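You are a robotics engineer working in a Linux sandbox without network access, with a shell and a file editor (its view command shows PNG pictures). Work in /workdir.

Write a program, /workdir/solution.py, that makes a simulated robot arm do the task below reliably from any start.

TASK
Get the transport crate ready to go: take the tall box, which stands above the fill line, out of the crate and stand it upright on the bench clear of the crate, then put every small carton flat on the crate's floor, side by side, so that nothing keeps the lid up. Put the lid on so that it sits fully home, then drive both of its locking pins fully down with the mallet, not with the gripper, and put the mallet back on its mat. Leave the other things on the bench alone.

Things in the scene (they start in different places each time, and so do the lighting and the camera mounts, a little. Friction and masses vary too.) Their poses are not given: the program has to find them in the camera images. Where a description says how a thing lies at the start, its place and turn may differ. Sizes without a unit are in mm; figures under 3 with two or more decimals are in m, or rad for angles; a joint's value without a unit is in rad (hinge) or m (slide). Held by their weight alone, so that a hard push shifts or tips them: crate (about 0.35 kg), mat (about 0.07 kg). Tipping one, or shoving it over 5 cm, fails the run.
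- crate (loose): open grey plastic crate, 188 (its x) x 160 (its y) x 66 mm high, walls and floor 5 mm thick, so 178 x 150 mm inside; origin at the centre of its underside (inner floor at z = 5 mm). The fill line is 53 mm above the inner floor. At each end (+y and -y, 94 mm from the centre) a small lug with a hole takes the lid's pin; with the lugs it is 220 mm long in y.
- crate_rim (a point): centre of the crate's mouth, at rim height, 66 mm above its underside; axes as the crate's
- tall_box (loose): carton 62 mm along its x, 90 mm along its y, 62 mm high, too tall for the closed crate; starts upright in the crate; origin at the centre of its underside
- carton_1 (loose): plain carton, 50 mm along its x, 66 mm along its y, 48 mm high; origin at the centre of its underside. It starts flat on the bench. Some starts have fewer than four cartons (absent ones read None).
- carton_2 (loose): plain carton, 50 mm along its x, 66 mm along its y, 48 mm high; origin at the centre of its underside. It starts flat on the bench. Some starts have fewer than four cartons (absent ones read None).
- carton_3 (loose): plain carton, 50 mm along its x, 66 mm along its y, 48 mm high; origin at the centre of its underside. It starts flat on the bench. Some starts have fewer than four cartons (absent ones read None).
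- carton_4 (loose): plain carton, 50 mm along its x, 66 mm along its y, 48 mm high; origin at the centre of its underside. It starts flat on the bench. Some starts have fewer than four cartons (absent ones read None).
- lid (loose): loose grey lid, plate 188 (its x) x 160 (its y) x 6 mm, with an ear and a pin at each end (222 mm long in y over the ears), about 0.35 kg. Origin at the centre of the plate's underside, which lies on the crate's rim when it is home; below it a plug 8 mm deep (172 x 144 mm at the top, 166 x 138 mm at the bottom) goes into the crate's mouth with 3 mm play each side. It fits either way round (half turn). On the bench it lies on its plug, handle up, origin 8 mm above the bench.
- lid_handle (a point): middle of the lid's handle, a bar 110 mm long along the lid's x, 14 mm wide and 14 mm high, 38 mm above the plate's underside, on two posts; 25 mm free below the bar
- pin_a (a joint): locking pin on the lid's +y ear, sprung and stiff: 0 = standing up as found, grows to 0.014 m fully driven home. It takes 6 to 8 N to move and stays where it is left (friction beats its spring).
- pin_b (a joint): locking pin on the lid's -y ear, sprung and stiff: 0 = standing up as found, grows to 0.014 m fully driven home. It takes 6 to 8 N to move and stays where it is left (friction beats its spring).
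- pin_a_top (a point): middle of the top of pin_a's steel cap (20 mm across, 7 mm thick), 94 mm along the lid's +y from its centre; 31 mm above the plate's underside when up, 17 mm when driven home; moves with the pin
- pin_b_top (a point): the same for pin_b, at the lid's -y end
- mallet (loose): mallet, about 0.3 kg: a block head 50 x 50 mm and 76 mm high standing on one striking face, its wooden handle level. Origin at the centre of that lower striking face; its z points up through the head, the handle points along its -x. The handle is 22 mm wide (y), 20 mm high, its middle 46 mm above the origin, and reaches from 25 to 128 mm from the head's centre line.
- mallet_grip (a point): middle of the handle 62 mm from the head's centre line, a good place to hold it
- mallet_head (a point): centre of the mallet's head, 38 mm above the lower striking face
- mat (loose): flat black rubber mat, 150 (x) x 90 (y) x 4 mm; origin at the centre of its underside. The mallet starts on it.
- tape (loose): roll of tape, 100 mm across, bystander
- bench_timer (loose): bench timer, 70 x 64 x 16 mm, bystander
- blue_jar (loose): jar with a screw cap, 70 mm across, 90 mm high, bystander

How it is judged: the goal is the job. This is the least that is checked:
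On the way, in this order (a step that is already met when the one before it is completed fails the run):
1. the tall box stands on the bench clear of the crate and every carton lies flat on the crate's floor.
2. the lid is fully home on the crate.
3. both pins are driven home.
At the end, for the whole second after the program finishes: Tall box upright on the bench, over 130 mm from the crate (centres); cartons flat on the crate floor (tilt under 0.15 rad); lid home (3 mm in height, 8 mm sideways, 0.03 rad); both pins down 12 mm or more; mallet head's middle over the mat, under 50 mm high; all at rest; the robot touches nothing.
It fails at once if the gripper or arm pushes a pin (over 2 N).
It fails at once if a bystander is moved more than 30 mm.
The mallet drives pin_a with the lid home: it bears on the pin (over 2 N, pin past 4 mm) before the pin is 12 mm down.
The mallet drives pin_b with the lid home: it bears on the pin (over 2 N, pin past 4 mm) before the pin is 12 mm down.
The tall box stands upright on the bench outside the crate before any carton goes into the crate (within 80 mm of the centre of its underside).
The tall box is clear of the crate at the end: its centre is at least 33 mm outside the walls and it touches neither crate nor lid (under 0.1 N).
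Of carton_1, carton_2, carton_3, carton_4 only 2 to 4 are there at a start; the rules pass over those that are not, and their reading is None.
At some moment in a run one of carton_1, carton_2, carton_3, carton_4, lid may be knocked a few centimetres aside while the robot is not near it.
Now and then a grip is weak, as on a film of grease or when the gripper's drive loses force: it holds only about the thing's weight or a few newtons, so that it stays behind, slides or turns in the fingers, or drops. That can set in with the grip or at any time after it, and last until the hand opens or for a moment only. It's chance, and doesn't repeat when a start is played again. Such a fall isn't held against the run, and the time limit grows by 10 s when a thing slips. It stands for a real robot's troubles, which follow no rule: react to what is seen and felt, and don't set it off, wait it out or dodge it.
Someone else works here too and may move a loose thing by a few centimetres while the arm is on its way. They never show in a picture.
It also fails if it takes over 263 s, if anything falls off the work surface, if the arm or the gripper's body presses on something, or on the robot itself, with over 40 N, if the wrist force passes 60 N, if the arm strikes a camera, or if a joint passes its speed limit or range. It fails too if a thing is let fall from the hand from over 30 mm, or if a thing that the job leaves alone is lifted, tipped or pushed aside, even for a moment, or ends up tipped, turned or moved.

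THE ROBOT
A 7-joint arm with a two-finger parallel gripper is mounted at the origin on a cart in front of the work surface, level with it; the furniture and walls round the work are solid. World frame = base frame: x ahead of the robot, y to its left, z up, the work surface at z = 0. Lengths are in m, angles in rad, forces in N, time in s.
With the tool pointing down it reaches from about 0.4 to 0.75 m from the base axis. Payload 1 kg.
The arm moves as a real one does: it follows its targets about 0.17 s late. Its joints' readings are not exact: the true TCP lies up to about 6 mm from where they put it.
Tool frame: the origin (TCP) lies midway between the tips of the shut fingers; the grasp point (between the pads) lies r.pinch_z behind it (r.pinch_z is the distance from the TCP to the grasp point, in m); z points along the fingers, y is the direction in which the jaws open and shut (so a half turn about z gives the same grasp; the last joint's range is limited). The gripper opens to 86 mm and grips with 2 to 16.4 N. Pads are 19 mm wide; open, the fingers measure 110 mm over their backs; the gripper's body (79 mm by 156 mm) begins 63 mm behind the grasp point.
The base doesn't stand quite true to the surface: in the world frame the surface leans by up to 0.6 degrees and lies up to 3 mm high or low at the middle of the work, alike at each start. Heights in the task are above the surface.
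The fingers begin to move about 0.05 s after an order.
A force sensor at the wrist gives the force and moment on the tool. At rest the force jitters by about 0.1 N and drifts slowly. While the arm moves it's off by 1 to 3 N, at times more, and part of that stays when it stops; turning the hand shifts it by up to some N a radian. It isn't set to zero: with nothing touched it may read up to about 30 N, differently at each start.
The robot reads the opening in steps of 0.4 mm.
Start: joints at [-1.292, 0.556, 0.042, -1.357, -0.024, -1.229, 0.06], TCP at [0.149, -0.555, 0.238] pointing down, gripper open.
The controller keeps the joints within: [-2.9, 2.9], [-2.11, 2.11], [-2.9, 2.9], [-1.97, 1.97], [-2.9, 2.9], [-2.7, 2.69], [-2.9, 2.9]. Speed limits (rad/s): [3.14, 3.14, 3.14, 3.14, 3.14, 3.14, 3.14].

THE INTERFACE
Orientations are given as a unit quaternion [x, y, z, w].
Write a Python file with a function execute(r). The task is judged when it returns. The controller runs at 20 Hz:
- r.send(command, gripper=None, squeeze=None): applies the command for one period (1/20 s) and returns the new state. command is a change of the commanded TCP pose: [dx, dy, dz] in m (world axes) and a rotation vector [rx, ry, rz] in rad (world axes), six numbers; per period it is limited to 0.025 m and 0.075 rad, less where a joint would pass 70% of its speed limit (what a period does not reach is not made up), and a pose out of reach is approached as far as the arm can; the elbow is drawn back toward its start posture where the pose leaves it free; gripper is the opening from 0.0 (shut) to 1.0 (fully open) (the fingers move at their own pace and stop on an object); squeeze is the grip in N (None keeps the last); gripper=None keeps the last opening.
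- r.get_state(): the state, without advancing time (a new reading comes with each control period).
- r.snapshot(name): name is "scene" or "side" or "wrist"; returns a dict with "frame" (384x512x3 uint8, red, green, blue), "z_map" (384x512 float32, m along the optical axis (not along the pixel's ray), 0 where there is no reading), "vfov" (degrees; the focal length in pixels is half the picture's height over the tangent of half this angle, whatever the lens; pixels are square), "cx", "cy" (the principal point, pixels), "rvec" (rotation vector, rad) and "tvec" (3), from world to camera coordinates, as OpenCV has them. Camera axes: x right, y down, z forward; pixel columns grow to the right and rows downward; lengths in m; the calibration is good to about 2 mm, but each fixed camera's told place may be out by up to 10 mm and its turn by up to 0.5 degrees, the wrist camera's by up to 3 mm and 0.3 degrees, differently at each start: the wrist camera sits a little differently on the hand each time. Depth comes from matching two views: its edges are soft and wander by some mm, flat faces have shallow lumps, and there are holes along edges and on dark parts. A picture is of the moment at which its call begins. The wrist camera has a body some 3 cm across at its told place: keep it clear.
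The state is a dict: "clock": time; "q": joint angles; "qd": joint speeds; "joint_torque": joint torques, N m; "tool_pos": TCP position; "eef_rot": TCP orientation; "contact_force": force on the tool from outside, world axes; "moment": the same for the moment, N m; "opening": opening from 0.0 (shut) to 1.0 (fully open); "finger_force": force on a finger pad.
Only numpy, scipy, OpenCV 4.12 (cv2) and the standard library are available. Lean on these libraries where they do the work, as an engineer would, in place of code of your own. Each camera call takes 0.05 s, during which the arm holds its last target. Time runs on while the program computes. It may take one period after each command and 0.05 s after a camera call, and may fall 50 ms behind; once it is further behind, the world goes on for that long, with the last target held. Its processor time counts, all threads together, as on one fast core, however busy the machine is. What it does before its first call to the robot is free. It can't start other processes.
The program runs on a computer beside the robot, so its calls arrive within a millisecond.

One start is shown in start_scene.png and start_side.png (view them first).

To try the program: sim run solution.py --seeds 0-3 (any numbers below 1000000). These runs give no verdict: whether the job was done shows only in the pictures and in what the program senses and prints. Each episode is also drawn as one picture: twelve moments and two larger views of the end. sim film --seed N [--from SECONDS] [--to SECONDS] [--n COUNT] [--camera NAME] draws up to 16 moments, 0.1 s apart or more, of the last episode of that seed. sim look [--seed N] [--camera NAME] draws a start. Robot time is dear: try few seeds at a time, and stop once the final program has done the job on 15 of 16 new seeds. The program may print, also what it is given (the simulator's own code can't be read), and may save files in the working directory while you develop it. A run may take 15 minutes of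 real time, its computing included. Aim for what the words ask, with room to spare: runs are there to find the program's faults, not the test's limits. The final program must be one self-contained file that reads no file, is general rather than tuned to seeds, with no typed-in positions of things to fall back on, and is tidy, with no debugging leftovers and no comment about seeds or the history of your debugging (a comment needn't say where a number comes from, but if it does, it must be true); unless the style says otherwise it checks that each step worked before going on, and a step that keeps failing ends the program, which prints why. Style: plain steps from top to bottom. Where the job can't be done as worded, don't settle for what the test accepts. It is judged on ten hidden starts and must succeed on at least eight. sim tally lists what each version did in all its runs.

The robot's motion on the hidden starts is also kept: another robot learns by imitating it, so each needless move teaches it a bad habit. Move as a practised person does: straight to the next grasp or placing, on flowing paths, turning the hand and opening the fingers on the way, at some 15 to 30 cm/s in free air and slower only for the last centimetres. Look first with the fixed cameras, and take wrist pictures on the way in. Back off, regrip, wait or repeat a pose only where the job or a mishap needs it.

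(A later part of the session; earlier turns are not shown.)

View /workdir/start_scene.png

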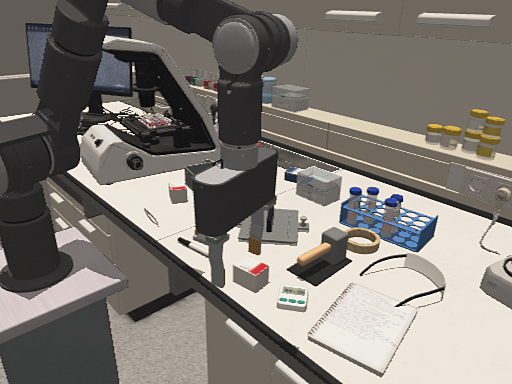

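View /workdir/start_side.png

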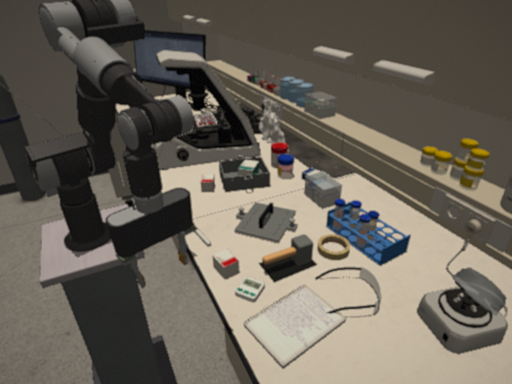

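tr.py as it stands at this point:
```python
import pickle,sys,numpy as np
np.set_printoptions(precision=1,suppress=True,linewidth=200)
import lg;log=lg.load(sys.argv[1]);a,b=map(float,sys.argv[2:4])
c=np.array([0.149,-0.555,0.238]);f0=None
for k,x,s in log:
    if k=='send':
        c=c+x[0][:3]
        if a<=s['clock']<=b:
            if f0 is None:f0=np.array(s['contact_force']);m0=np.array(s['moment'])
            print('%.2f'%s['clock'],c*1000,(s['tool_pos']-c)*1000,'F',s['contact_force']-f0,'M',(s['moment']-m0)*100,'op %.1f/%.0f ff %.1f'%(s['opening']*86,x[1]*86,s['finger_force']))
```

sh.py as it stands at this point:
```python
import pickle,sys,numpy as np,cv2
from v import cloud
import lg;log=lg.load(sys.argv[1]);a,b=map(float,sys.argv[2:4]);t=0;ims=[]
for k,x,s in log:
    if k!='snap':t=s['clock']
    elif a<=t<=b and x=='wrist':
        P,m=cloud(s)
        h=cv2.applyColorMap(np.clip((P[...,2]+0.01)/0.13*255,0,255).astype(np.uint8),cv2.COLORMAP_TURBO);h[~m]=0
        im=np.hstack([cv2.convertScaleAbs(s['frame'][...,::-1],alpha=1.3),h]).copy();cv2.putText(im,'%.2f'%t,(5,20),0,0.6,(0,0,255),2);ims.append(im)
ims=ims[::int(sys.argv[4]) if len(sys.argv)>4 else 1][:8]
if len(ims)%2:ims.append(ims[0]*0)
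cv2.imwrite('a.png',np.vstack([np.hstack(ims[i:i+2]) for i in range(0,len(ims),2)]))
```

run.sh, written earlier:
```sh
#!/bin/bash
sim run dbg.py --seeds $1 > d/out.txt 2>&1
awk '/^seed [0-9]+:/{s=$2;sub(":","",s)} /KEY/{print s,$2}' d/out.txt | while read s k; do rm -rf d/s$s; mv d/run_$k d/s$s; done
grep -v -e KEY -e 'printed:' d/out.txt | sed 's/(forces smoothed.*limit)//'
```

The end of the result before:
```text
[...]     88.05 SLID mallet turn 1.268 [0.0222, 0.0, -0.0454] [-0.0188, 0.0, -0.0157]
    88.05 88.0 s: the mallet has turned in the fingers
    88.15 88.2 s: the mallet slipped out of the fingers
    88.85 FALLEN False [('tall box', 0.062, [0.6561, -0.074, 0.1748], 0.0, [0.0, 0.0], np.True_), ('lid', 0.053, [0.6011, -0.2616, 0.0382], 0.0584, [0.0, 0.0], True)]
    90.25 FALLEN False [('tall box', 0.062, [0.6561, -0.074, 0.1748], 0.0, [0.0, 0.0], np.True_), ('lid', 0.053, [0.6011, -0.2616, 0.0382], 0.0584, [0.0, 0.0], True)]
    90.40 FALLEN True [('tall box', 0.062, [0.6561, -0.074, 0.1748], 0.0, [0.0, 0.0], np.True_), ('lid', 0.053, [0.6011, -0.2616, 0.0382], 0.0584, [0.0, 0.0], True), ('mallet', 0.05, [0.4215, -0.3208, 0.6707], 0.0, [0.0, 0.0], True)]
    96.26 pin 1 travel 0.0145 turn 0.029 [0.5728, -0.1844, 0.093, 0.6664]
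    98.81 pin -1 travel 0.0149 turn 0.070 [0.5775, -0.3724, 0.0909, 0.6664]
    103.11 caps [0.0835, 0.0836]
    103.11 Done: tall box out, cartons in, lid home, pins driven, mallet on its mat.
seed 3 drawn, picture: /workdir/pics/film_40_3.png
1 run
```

```bash
cd /workdir; awk '$1>64 && $1<69.2' d/s3/log.txt | cut -c1-140; python3 tr.py 3 67.4 68.7; python3 sh.py 3 88 91
```

View /workdir/pics/film_40_3.png

```text
65.01   gap 0.0502 ff 16.4 [0.0002, -0.0002, 0.0007]
65.31   meas carton turn -0.000 [0.0, 0.0, -0.018] [0.0, 0.0, 0.0]
65.31   slot [-0.038, -0.036]
65.31   fit crate [0.6011, -0.2599, 0.0386] base 0.0000 seen 1.00 agr 0.95 
65.31   slot [-0.038, -0.036]
65.31   pose [0.5645, -0.2973, 0.0233, -1.5322] 
65.31   arc top 0.126
66.21   meas carton turn 0.000 [0.0, 0.0, -0.0181] [0.0, 0.0, -0.0001]
66.21   fit crate [0.6011, -0.2601, 0.0378] base 0.0000 seen 0.99 agr 0.95 
66.21   slot [-0.038, -0.036]
66.21   pose [0.5645, -0.2975, 0.0233, -1.533] 
66.66   meas carton turn -0.002 [0.0, 0.0, -0.0181] [0.0, 0.0, -0.0]
66.66   fit crate [0.6011, -0.2605, 0.0347] base 0.0000 seen 0.98 agr 0.95 
66.66   slot [-0.038, -0.036]
66.66   pose [0.5644, -0.2978, 0.0233, -1.5361] 
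67.11   meas carton turn 0.001 [0.0, 0.0, -0.0181] [0.0, 0.0, 0.0]
67.11   fit crate [0.6011, -0.2608, 0.0334] base 0.0000 seen 0.99 agr 0.96 
67.11   slot [-0.038, -0.036]
67.11   pose [0.5643, -0.298, 0.0231, -1.5374] 
68.56   gap 0.0635 ff 0.0 [-0.001, 0.0003, -0.0023]
68.56 SLID carton turn -0.003 [0.0, 0.0, -0.0143] [0.0, 0.0, 0.0038]
68.56   setdown True [-0.001, 0.0003, -0.0033]
68.56   loose []
68.56   fit lid [0.5443, 0.1873, -0.714] base 0.0000 seen 0.55 agr 0.81 
68.56   fit lid [0.5443, 0.1873, -0.7139] base 0.0000 seen 0.55 agr 0.81 
68.56   fingers [0.038, 0.0, 0.012]
68.56   pose [0.5443, 0.1873, 0.0266, -0.7139] 
68.56   arc top 0.102
67.41 [ 564.4 -297.6   81. ] [-0.2  1.3 19.2] F [0. 0. 0.] M [0. 0. 0.] op 50.2/0 ff 16.4
67.46 [ 564.4 -297.6   75.5] [ 2.1  0.3 20. ] F [ 1.9 -0.6  0.1] M [-3.5 -8.1  0.6] op 50.2/0 ff 16.4
67.51 [ 564.4 -297.6   70. ] [ 2.7 -0.2 20.4] F [ 1.7  0.6 -0.1] M [-1.5 -5.7 -0.6] op 50.2/0 ff 16.4
67.56 [ 564.4 -297.6   64.5] [ 2.1 -0.3 19.9] F [ 2.   1.3 -0.1] M [-0.5 -3.4  0.4] op 50.2/0 ff 16.4
67.61 [ 564.4 -297.6   59. ] [ 1.3 -0.3 19.1] F [ 1.4  0.2 -0.9] M [-1.  -2.7  0.5] op 50.2/0 ff 16.4
67.66 [ 564.4 -297.6   53.5] [ 0.7 -0.4 18.5] F [0.3 0.6 0.4] M [-1.5 -0.9 -0.2] op 50.2/0 ff 16.4
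67.71 [ 564.4 -297.6   48. ] [ 0.5 -0.5 18.2] F [ 0.7  0.8 -0.1] M [-1.2 -2.9  0.6] op 50.2/0 ff 16.4
67.76 [ 564.4 -297.6   42.5] [ 0.4 -0.6 18.2] F [ 0.7  0.6 -0.5] M [-1.2 -3.3 -1.1] op 50.2/0 ff 16.4
67.81 [ 564.4 -297.6   37. ] [ 0.3 -0.6 18.1] F [ 0.6  0.3 -0.5] M [-1.3 -3.5  0.4] op 50.2/0 ff 16.4
67.86 [ 564.4 -297.6   32.4] [ 0.2 -0.6 17.1] F [ 0.5  0.4 -0.8] M [-1.3 -3.3  0.3] op 50.2/0 ff 16.4
67.91 [ 564.4 -297.6   29.9] [ 0.  -0.6 14. ] F [0.7 0.1 0.2] M [-2.3 -3.6  0.3] op 50.2/0 ff 16.4
67.96 [ 564.4 -297.6   28.4] [-0.3 -0.4 10.4] F [-0.1  0.4  0. ] M [-1.1 -3.   0.4] op 50.2/0 ff 16.4
68.01 [ 564.4 -297.6   26.9] [-0.7 -0.2  7.7] F [0.1 0.4 0.1] M [ 0.  -3.6  0.3] op 50.2/0 ff 16.4
68.06 [ 564.4 -297.6   25.4] [-0.7 -0.3  6.4] F [ 0.4  0.4 -0.3] M [-0.5 -1.9  0.2] op 50.2/0 ff 16.4
68.11 [ 564.4 -297.6   23.9] [-0.4 -0.5  6. ] F [ 0.2  0.2 -0.1] M [-1.7 -2.5  0.5] op 50.2/0 ff 16.4
68.16 [ 564.4 -297.6   22.8] [-0.  -0.7  5.6] F [0.4 0.7 0.1] M [-2.4 -3.5  0.4] op 50.2/0 ff 16.4
68.21 [ 564.4 -297.6   22. ] [ 0.1 -0.8  4.9] F [0.7 0.6 0.2] M [-2.6 -4.2  0.1] op 50.2/0 ff 16.4
68.26 [ 564.4 -297.6   21.5] [-0.  -0.7  3.8] F [ 0.7  0.5 -0.1] M [-1.7 -3.4  0.2] op 50.2/0 ff 16.4
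68.31 [ 564.4 -297.6   21.5] [-0.1 -0.5  2.6] F [ 0.8 -0.  -0.1] M [-1.6 -3.9  0.5] op 50.2/0 ff 16.4
68.36 [ 564.4 -297.6   21.5] [-0.1 -0.6  2.1] F [0.2 0.7 1.6] M [9.8 4.6 0.5] op 50.2/64 ff 16.4
68.41 [ 564.4 -297.6   21.5] [ 0.3 -1.1  1.6] F [ 0.9 -0.2  1.7] M [-2.6 -2.4 -0. ] op 54.1/64 ff 0.0
68.46 [ 564.4 -297.6   21.5] [-0.2 -0.7 -0. ] F [1.3 0.3 0.4] M [-1.7 -4.9  0.6] op 60.3/64 ff 0.0
68.51 [ 564.4 -297.6   21.5] [-1.2 -0.1 -1.2] F [0.3 0.2 0.2] M [-0.  -0.5  0.4] op 62.8/64 ff 0.0
68.56 [ 564.4 -297.6   21.5] [-1.2 -0.1 -1.8] F [0.4 0.4 0.6] M [-1.4 -3.1 -0.6] op 63.5/64 ff 0.0
68.66 [ 564.4 -297.6   23.3] [-1.6  0.  -5. ] F [ 0.8  0.3 -0.1] M [-1.4 -3.9  0. ] op 64.2/64 ff 0.0
```

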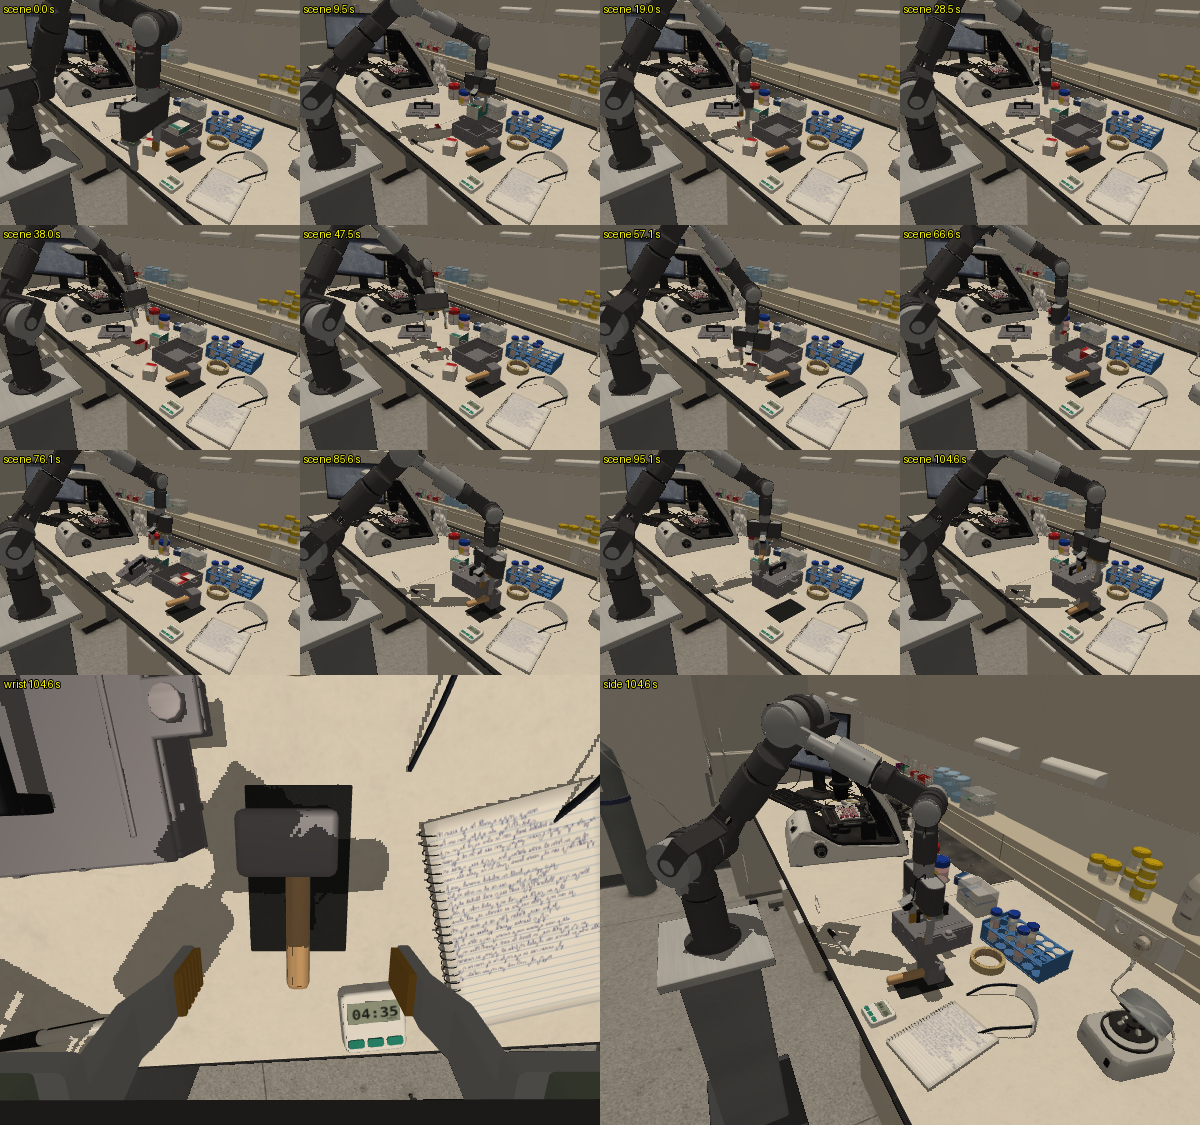

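```bash
cd /workdir && rm -f fault.json && cat run.sh && wc solution.py && sed -n 1,480p solution.py
```

```bash
cd /workdir && sed -n 480,900p solution.py
```

```bash
cd /workdir && sed -n 900,1400p solution.py; sim tally
```

```text
#!/bin/bash
sim run dbg.py --seeds $1 > d/out.txt 2>&1
awk '/^seed [0-9]+:/{s=$2;sub(":","",s)} /KEY/{print s,$2}' d/out.txt | while read s k; do rm -rf d/s$s; mv d/run_$k d/s$s; done
grep -v -e KEY -e 'printed:' d/out.txt | sed 's/(forces smoothed.*limit)//'
 1496  7735 66209 solution.py
"""Pack the transport crate: tall box out, cartons in, lid on, pins driven with the mallet.

The fixed cameras give a rough height map of the bench, and wrist pictures taken on the way
replace it piece by piece with a fine one. Things are found by fitting their known shapes to
that map, and grasps, places and paths are checked for room against it.

A thing's pose is (x, y, yaw), with the fingers closing along its y. A hand pose is
(x, y, z, yaw). The hand's frame has x towards the wrist camera, y to the left and z up from
the TCP. "Heights" are measured from the bench, "z" in the world.
"""
from dataclasses import dataclass, replace
from functools import cached_property

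import cv2
import numpy as np
from numpy.lib.stride_tricks import sliding_window_view
from scipy import ndimage, optimize
from scipy.spatial.transform import Rotation

cv2.setNumThreads(1)

PERIOD = 0.05
START_TCP = (0.149, -0.555, 0.238)     # the controller's first target
SPEED, NEAR_SPEED, TOUCH_SPEED = 0.28, 0.11, 0.03
ACCELERATION = 0.7
TURN_RADIUS = 0.2                      # a turn of 1 rad counts as this much path
PITCH_STEP, MAX_TURN_STEP = 0.03, 0.074
YAW_RANGE = 2.3                        # hand yaw either side of the arm's bearing
REACH = (0.41, 0.72)
FULL_OPENING = 0.086
SQUEEZE = 16.4
PAD_WIDTH = 0.019
WRIST = 0.31                           # from the TCP to the wrist joint
PATH_GAP = 0.012                       # kept round whatever travels over the bench
LOOK_HEIGHT = 0.16
STEEP = 0.25                           # a hand pitched more than this moves with care
TIPPING_PITCH = 1.05                   # a box let go at this slant falls onto its next face
TRIES = 6

CELL = 0.002
MAP_CORNER = np.array([0.2, -0.65])
MAP_SIZE = (376, 600)
CELL_XY = MAP_CORNER + CELL * np.stack(np.indices(MAP_SIZE), -1)
CELL_RANGE = np.linalg.norm(CELL_XY, axis=-1)

RIM, FLOOR, FILL_LINE, MAT_TOP = 0.066, 0.005, 0.058, 0.004
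CRATE_INSIDE = (0.178, 0.150)
LID_HOME = RIM - 0.008                 # height of the plug's underside
PIN_OFFSET, PIN_UP, PIN_DOWN = 0.094, RIM + 0.031, RIM + 0.017
PIN_STOP_FORCE = 2.5                   # rise in force that shows a moving pin has stopped


class Mishap(Exception):
    """Something went wrong that a fresh look and another try may put right."""


class GiveUp(Exception):
    """The job cannot go on."""


# ---------------------------------------------------------------- geometry

def to_world(poses, points):
    """World x, y of points given in the frame of one or many (x, y, ..., yaw) poses."""
    poses, points = np.asarray(poses)[..., None, :], np.asarray(points)
    c, s = np.cos(poses[..., -1]), np.sin(poses[..., -1])
    return np.stack([poses[..., 0] + c * points[:, 0] - s * points[:, 1],
                     poses[..., 1] + s * points[:, 0] + c * points[:, 1]], -1)


def to_local(pose, points):
    return to_world([0, 0, -pose[-1]], np.atleast_2d(points)[:, :2] - pose[:2])


def pitched(points, angle):
    """Points in the hand's frame, turned about the TCP so that the +x side rises."""
    c, s = np.cos(angle), np.sin(angle)
    return points @ np.array([[c, 0, s], [0, 1, 0], [-s, 0, c]])


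def wrap(angle, period=2 * np.pi):
    return (angle + period / 2) % period - period / 2


def bearing(poses):
    return np.arctan2(poses[..., 1], poses[..., 0])


def ease(u):
    u = np.clip(u, 0, 1)
    return u * u * (3 - 2 * u)


def patch(sx, sy, step=1.0, cx=0.0, cy=0.0):
    """Points that fill a rectangle; with the default step, its corners."""
    xs = cx + np.linspace(-sx / 2, sx / 2, int(np.ceil(sx / step)) + 1)
    ys = cy + np.linspace(-sy / 2, sy / 2, int(np.ceil(sy / step)) + 1)
    return np.stack(np.meshgrid(xs, ys), -1).reshape(-1, 2)


def outline(sx, sy, insets=(0.0,), step=0.005):
    """Points round a rectangle, once for each inset (negative: outside it)."""
    sides = []
    for inset in insets:
        a, b = sx - 2 * inset, sy - 2 * inset
        for sign in (1, -1):
            sides += [patch(a, 0, step, 0.0, sign * b / 2), patch(0, b, step, sign * a / 2)]
    return np.vstack(sides)


def circle(radius, cx=0.0):
    angles = np.linspace(0, 2 * np.pi, 24, endpoint=False)
    return np.c_[cx + radius * np.cos(angles), radius * np.sin(angles)]


def at_z(points, z):
    return np.c_[points, np.full(len(points), z)]


def fit_plane(points, plane, bands):
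    """Refine z = a x + b y + c on the points within ever narrower bands round it."""
    rows = np.c_[points[:, :2], np.ones(len(points))]
    for band in bands:
        off = points[:, 2] - rows @ plane
        near = np.abs(off) < band
        if near.sum() > 20:
            plane = plane + np.linalg.lstsq(rows[near], off[near], rcond=None)[0]
    return plane


def largest_plane(points):
    """The plane, no steeper than 45 degrees, on which most of the points lie."""
    rows = np.c_[points[:, :2], np.ones(len(points))]
    triples = np.random.default_rng(0).integers(len(points), size=(200, 3))
    planes = (np.linalg.pinv(rows[triples]) @ points[triples, 2:])[..., 0]
    support = (np.abs(rows @ planes.T - points[:, 2:]) < 0.0015).sum(0)
    support[np.hypot(planes[:, 0], planes[:, 1]) > 1.0] = 0
    return fit_plane(points, planes[support.argmax()], (0.002, 0.002))


def cells(xy):
    """Map indices of world points."""
    ij = np.rint((np.asarray(xy)[..., :2] - MAP_CORNER) / CELL).astype(int)
    return np.clip(ij[..., 0], 0, MAP_SIZE[0] - 1), np.clip(ij[..., 1], 0, MAP_SIZE[1] - 1)


def disc(radius):
    size = 2 * int(round(radius / CELL)) + 1
    return cv2.getStructuringElement(cv2.MORPH_ELLIPSE, (size, size))


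def morph(mask, operation, radius):
    return cv2.morphologyEx(mask.astype(np.uint8), operation, disc(radius)) > 0


def footprint(pose, points, margin=0.0):
    """Map mask of the convex hull of a thing's points, widened by a margin."""
    i, j = cells(to_world(pose, points))
    mask = np.zeros(MAP_SIZE, np.uint8)
    cv2.fillConvexPoly(mask, cv2.convexHull(np.c_[j, i].astype(np.int32)), 1)
    return morph(mask, cv2.MORPH_DILATE, margin)


def distance_to(mask):
    return cv2.distanceTransform((~mask).astype(np.uint8), cv2.DIST_L2, 5) * CELL


def blobs(mask, least_area):
    """The connected pieces of a mask as masks, largest first."""
    _, labels, stats, _ = cv2.connectedComponentsWithStats(mask.astype(np.uint8))
    areas = stats[1:, cv2.CC_STAT_AREA] * CELL ** 2
    return [labels == k + 1 for k in np.argsort(-areas) if areas[k] > least_area]


# ---------------------------------------------------------------- the things and the hand

@dataclass(frozen=True)
class Block:
    """A level cuboid part of a thing."""
    sx: float
    sy: float
    underside: float
    top: float
    cx: float = 0.0
    cy: float = 0.0

    def points(self, step=1.0, inset=0.0):
        return patch(self.sx - 2 * inset, self.sy - 2 * inset, step, self.cx, self.cy)


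@dataclass(frozen=True, eq=False)
class Thing:
    """A thing as it lies one way up. Heights are measured from its underside."""
    name: str
    blocks: tuple           # lowest first
    shape: list             # (points, lowest, highest) bands that the map should match
    width: float            # between the pads
    grip_height: float      # of the TCP
    grip_x: float = 0.0
    period: float = np.pi   # the turn after which it looks the same

    @cached_property
    def top(self):
        return max(block.top for block in self.blocks)

    @cached_property
    def undersides(self):
        return np.vstack([at_z(block.points(0.008), block.underside) for block in self.blocks])

    def mask(self, pose, margin=0.0):
        blocks = [footprint(pose, block.points()) for block in self.blocks]
        return morph(np.any(blocks, axis=0), cv2.MORPH_DILATE, margin)


def flat_top(sx, sy, top, slack=0.004):
    """Bands for a level rectangle with a drop all round it."""
    return [(outline(sx, sy, (0.002, 0.006, 0.016)), top - slack, top + slack),
            (outline(sx, sy, (-0.003, -0.007)), -np.inf, top - slack)]


def beside_lugs(points):
    return points[np.abs(points[:, 0]) > 0.022]


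def box(name, sx, sy, height):
    return Thing(name, (Block(sx, sy, 0.0, height),), flat_top(sx, sy, height), sy, height - 0.03,
                 period=np.pi if abs(sx - sy) > 0.005 else np.pi / 2)


def crosswise(thing):
    """The same box, to be gripped across its other sides."""
    return box(thing.name, thing.blocks[0].sy, thing.blocks[0].sx, thing.top)


def mallet(head_width, head_height, handle_top):
    beside = np.vstack([patch(0.09, 0.003, 0.003, -0.08, y) for y in (-0.016, 0.016)])
    shape = flat_top(0.05, head_width, head_height, 0.007) + [
        (patch(0.095, 0.014, 0.004, -0.078), handle_top - 0.007, handle_top + 0.006),
        (beside, -np.inf, handle_top - 0.007)]
    blocks = (Block(0.103, 0.022, handle_top - 0.02, handle_top, -0.0765),
              Block(0.05, head_width, 0.0, head_height))
    return Thing("mallet", blocks, shape, 0.022, handle_top - 0.026, -0.041, 2 * np.pi)


TALL_BOX = box("tall box", 0.090, 0.062, 0.062)
CARTON = box("carton", 0.066, 0.050, 0.048)
MALLET = mallet(0.05, 0.076, 0.056)
LID = Thing("lid",
            (Block(0.188, 0.160, 0.0, 0.014), Block(0.034, 0.222, 0.008, 0.014),
             Block(0.02, 0.02, 0.014, 0.039, 0.0, PIN_OFFSET),
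             Block(0.02, 0.02, 0.014, 0.039, 0.0, -PIN_OFFSET), Block(0.11, 0.014, 0.039, 0.053)),
            [(outline(0.188, 0.160, (0.002, 0.006), 0.008), 0.010, 0.018),
             (beside_lugs(outline(0.188, 0.160, (-0.003, -0.007), 0.008)), -np.inf, 0.010),
             (patch(0.104, 0.008, 0.003), 0.045, 0.058)], 0.014, 0.026)
CRATE = Thing("crate", (Block(0.192, 0.164, 0.0, RIM), Block(0.034, 0.220, 0.0, RIM)),
              [(outline(0.188, 0.160, (0.0025,), 0.003), RIM - 0.006, RIM + 0.005),
               (beside_lugs(outline(0.188, 0.160, (-0.0045, 0.0095))), -np.inf, RIM - 0.006)],
              0.0, 0.0)
MAT_SHADES = [(outline(0.15, 0.09, (0.004, 0.012, 0.03)), -np.inf, 0.38),
              (outline(0.15, 0.09, (-0.004, -0.01)), 0.38, np.inf)]
WAYS_TO_LIE = {"tall box": (TALL_BOX, box("tall box", 0.062, 0.062, 0.090)),
               "carton": (CARTON, box("carton", 0.048, 0.050, 0.066)),
               "lid": (LID,),
               "mallet": (MALLET, mallet(0.05, 0.076, 0.040), mallet(0.076, 0.05, 0.036))}

# Carton places in the crate: two rows of two, with room for the fingers along the crate's x.
SLOTS = np.array([[0.038, 0.036], [-0.038, 0.036], [0.038, -0.036], [-0.038, -0.036]])

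# Undersides of the gripper's body, the wrist camera and the wrist joint.
BODY = np.vstack([at_z(outline(0.079, 0.156, step=0.01), 0.074),
                  at_z(outline(0.079, 0.156, step=0.02), 0.125),
                  at_z(circle(0.018, 0.071), 0.125), at_z(circle(0.08), WRIST - 0.04)])


def finger(side, face):
    """Points of one finger whose pad is at y = side * face: slim at the tip, thicker above."""
    return np.vstack([at_z(patch(PAD_WIDTH, thick, 0.003, 0.0, side * (face + thick / 2)), z)
                      for thick, z in ((0.007, 0.0), (0.012, 0.03))])


def fingers(opening):
    return np.vstack([finger(side, opening / 2) for side in (1, -1)])


@dataclass
class Load:
    """How a thing sits in the hand: its origin shifted from the TCP, then pitched by `turn`."""
    thing: Thing
    facing: int             # 1 if its x runs along the hand's, else -1
    shift: np.ndarray
    turn: float
    opening: float

    def in_hand(self, points, pitch):
        return pitched(points * [self.facing, self.facing, 1] + self.shift, self.turn + pitch)

    def undersides(self, pitch):
        return self.in_hand(self.thing.undersides, pitch)

    def hang(self, pitch):
        """How far its lowest point is below the TCP."""
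        return -self.undersides(pitch)[:, 2].min()

    def origin(self, pitch):
        return self.in_hand(np.zeros((1, 3)), pitch)[0]

    def top_faces(self, points, turn):
        """Points over its top faces if it were at that turn, z measured from those faces."""
        points = pitched(points, -turn) - self.shift
        x, y = self.facing * points[:, :2].T
        faces = np.vstack([points[(np.abs(x - b.cx) < b.sx / 2 - 0.005)
                                  & (np.abs(y - b.cy) < b.sy / 2 - 0.005)] - [0, 0, b.top]
                           for b in self.thing.blocks])
        faces = faces[np.abs(faces[:, 2] + self.shift[2] + self.thing.grip_height) < 0.033]
        return faces[np.abs(faces[:, 2] - np.median(faces[:, 2])) < 0.006] if len(faces) else faces

    def measured(self, points):
        """The load as wrist camera points in the hand's frame show it; None if they do not."""
        points = points[::len(points) // 3000 + 1]

        def support(turn):
            z = self.top_faces(points, turn)[:, 2]
            return (np.abs(z - z.mean()) < 0.002).sum() if len(z) else 0

        turn = max(self.turn + np.linspace(-1, 1, 21), key=support)
        for _ in range(2):
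            faces = self.top_faces(points, turn)
            if len(faces) < 30:
                return None
            plane = fit_plane(faces, np.array([0, 0, np.median(faces[:, 2])]), (0.006, 0.002))
            turn += np.arctan(plane[0])
        shift = self.shift + [0, 0, np.median(faces[:, 2])]

        # After a slip, the edge towards the camera shows how far it has moved along the pads.
        if abs(turn - self.turn) > 0.12 or abs(shift[2] - self.shift[2]) > 0.004:
            block = max(self.thing.blocks, key=lambda b: self.facing * b.cx + b.sx / 2)
            x, y, z = (pitched(points, -turn) - shift).T
            x -= self.facing * block.cx + block.sx / 2
            x = np.sort(x[(np.abs(y) < block.sy / 2) & (np.abs(z - block.top) < 0.003)
                          & (x > -0.035)])
            ends = x[np.diff(x, append=np.inf) > 0.005]
            if len(ends) and 0.003 < abs(ends[0]) < 0.03:
                shift[0] += ends[0]
        return replace(self, turn=turn, shift=shift)


# ---------------------------------------------------------------- the arm

def resample(path):
    """The path at even steps, and the length along it, turns included."""
    steps = np.linalg.norm(np.diff(path, axis=0) * [1, 1, 1, TURN_RADIUS], axis=1)
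    s = np.r_[0, np.cumsum(steps + 1e-9)]
    even = np.linspace(0, s[-1], int(s[-1] / 0.004) + 3)
    return np.stack([np.interp(even, s, column) for column in path.T], 1), even


def speed_limits(path, s, speed, end_speed):
    """Top speed at each point of a path: slower in bends, and braking in time for them."""
    heading = np.diff(path, axis=0) * [1, 1, 1, TURN_RADIUS] / s[1]
    bend = np.linalg.norm(np.diff(heading, axis=0), axis=1) / s[1]
    in_bends = np.clip(np.sqrt(ACCELERATION / (bend + 1e-6)), min(0.07, speed), speed)
    braking = 2 * ACCELERATION * s
    allowed = np.r_[speed, in_bends, end_speed] ** 2 + braking
    return np.sqrt(np.maximum(np.minimum.accumulate(allowed[::-1])[::-1] - braking, 0))


def hand_rotation(yaw, pitch):
    return Rotation.from_euler("ZY", [yaw, -pitch])


def hand_axes(state):
    return Rotation.from_quat(state["eef_rot"]).as_matrix() * [1, -1, -1]


class Arm:
    """Keeps the commanded pose, moves smoothly, and feels for touches and for a lost load."""

    def __init__(self, r):
        self.r = r
        self.state = r.get_state()
        heading = Rotation.from_quat(self.state["eef_rot"]).apply([1, 0, 0])
        self.pose = np.array([*START_TCP, bearing(heading)])
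        self.rotation = hand_rotation(self.pose[3], 0.0)
        self.speed = 0.0
        self.forces = [np.array(self.state["contact_force"])]
        self.load = None
        # The next opening and pitch are taken up on the way, once above the crate's rim.
        self.opening = self.next_opening = FULL_OPENING
        self.pitch = self.next_pitch = 0.0

    def gap(self):
        return self.state["opening"] * FULL_OPENING

    def step(self, pose):
        """One control period."""
        pitch = self.pitch
        if self.state["tool_pos"][2] > RIM + 0.005:
            self.opening = self.next_opening
            pitch += np.clip(self.next_pitch - pitch, -PITCH_STEP, PITCH_STEP)
        turn = (hand_rotation(pose[3], pitch) * self.rotation.inv()).as_rotvec()
        turn /= max(1.0, np.linalg.norm(turn) / MAX_TURN_STEP)
        self.state = self.r.send([*(pose - self.pose)[:3], *turn],
                                 self.opening / FULL_OPENING, SQUEEZE)
        self.rotation = Rotation.from_rotvec(turn) * self.rotation
        self.pose, self.pitch = np.array(pose), pitch
        self.forces = self.forces[-3:] + [np.array(self.state["contact_force"])]
        if self.load and self.gap() < self.load.thing.width - 0.008:
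            name, self.load = self.load.thing.name, None
            raise Mishap(f"the {name} slipped out of the fingers")

    def follow(self, path, speed, end_speed=0.0, leave=0.0, force_limit=np.inf):
        """Move along a path, keeping the speed from the move before.

        Returns the rest of the path once only the length `leave` is left, or None if the tool
        was pushed up or aside by more than the force limit, in which case the arm stops.
        """
        if max(abs(self.pitch), abs(self.next_pitch)) > STEEP:
            speed = min(speed, SPEED / 2)
        path, s = resample(np.vstack([self.pose, path]))
        limits = speed_limits(path, s, speed, end_speed)
        untouched, at = np.mean(self.forces, axis=0), 0.0
        while at < s[-1] - max(leave, end_speed * PERIOD):
            ahead = np.interp(at + self.speed * PERIOD / 2, s, limits)
            self.speed = max(min(self.speed + ACCELERATION * PERIOD, ahead), 0.015)
            at = min(at + self.speed * PERIOD, s[-1])
            self.step(np.array([np.interp(at, s, column) for column in path.T]))
            fx, fy, fz = self.forces[-1] - untouched
            if max(fz, np.hypot(fx, fy) - 2.0) > force_limit:
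                self.halt()
                return None
        if at == s[-1]:
            self.speed = 0.0
        return np.vstack([self.pose, path[s > at], path[-1]])

    def halt(self):
        """Stop where the arm really is, which is a little behind its target."""
        target = np.r_[self.state["tool_pos"], self.pose[3]]
        if np.linalg.norm(target[:2] - self.pose[:2]) < 0.005:
            target[:2] = self.pose[:2]
        while (left := np.linalg.norm(target - self.pose)) > 1e-6:
            self.step(self.pose + (target - self.pose) * min(1.0, 0.015 / left))
        self.speed = 0.0

    def make_up(self):
        """Come to rest, and make up any motion that the controller had to cut short."""
        wanted, self.speed = self.pose.copy(), 0.0
        for _ in range(12):
            self.step(self.pose)
            if np.abs(self.state["qd"]).max() < 0.02:
                break
        rotation = Rotation.from_matrix(hand_axes(self.state))
        if (np.linalg.norm(self.state["tool_pos"] - wanted[:3]) > 0.003
                or (rotation * self.rotation.inv()).magnitude() > 0.015):
            self.pose[:3], self.rotation = self.state["tool_pos"], rotation
            self.follow([wanted], TOUCH_SPEED)

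    def rise(self, by, end_speed=0.0):
        self.follow([self.pose + [0, 0, by, 0]], NEAR_SPEED, end_speed)

    def move_fingers(self, opening):
        """Open or shut the fingers and wait until they have stopped."""
        self.opening = self.next_opening = min(opening, FULL_OPENING)
        self.speed = 0.0
        for n in range(25):
            before = self.gap()
            self.step(self.pose)
            if n >= 2 and abs(self.gap() - before) < 0.001:
                break

    def finish_shaping(self):
        """Wait, if need be, for the opening and the pitch that were taken up on the way."""
        for _ in range(60):
            opened = self.load or abs(self.gap() - self.next_opening) < 0.006
            if opened and abs(self.pitch - self.next_pitch) < PITCH_STEP:
                break
            self.speed = 0.0
            self.step(self.pose)
        if abs(self.pitch) > STEEP:
            self.make_up()
```

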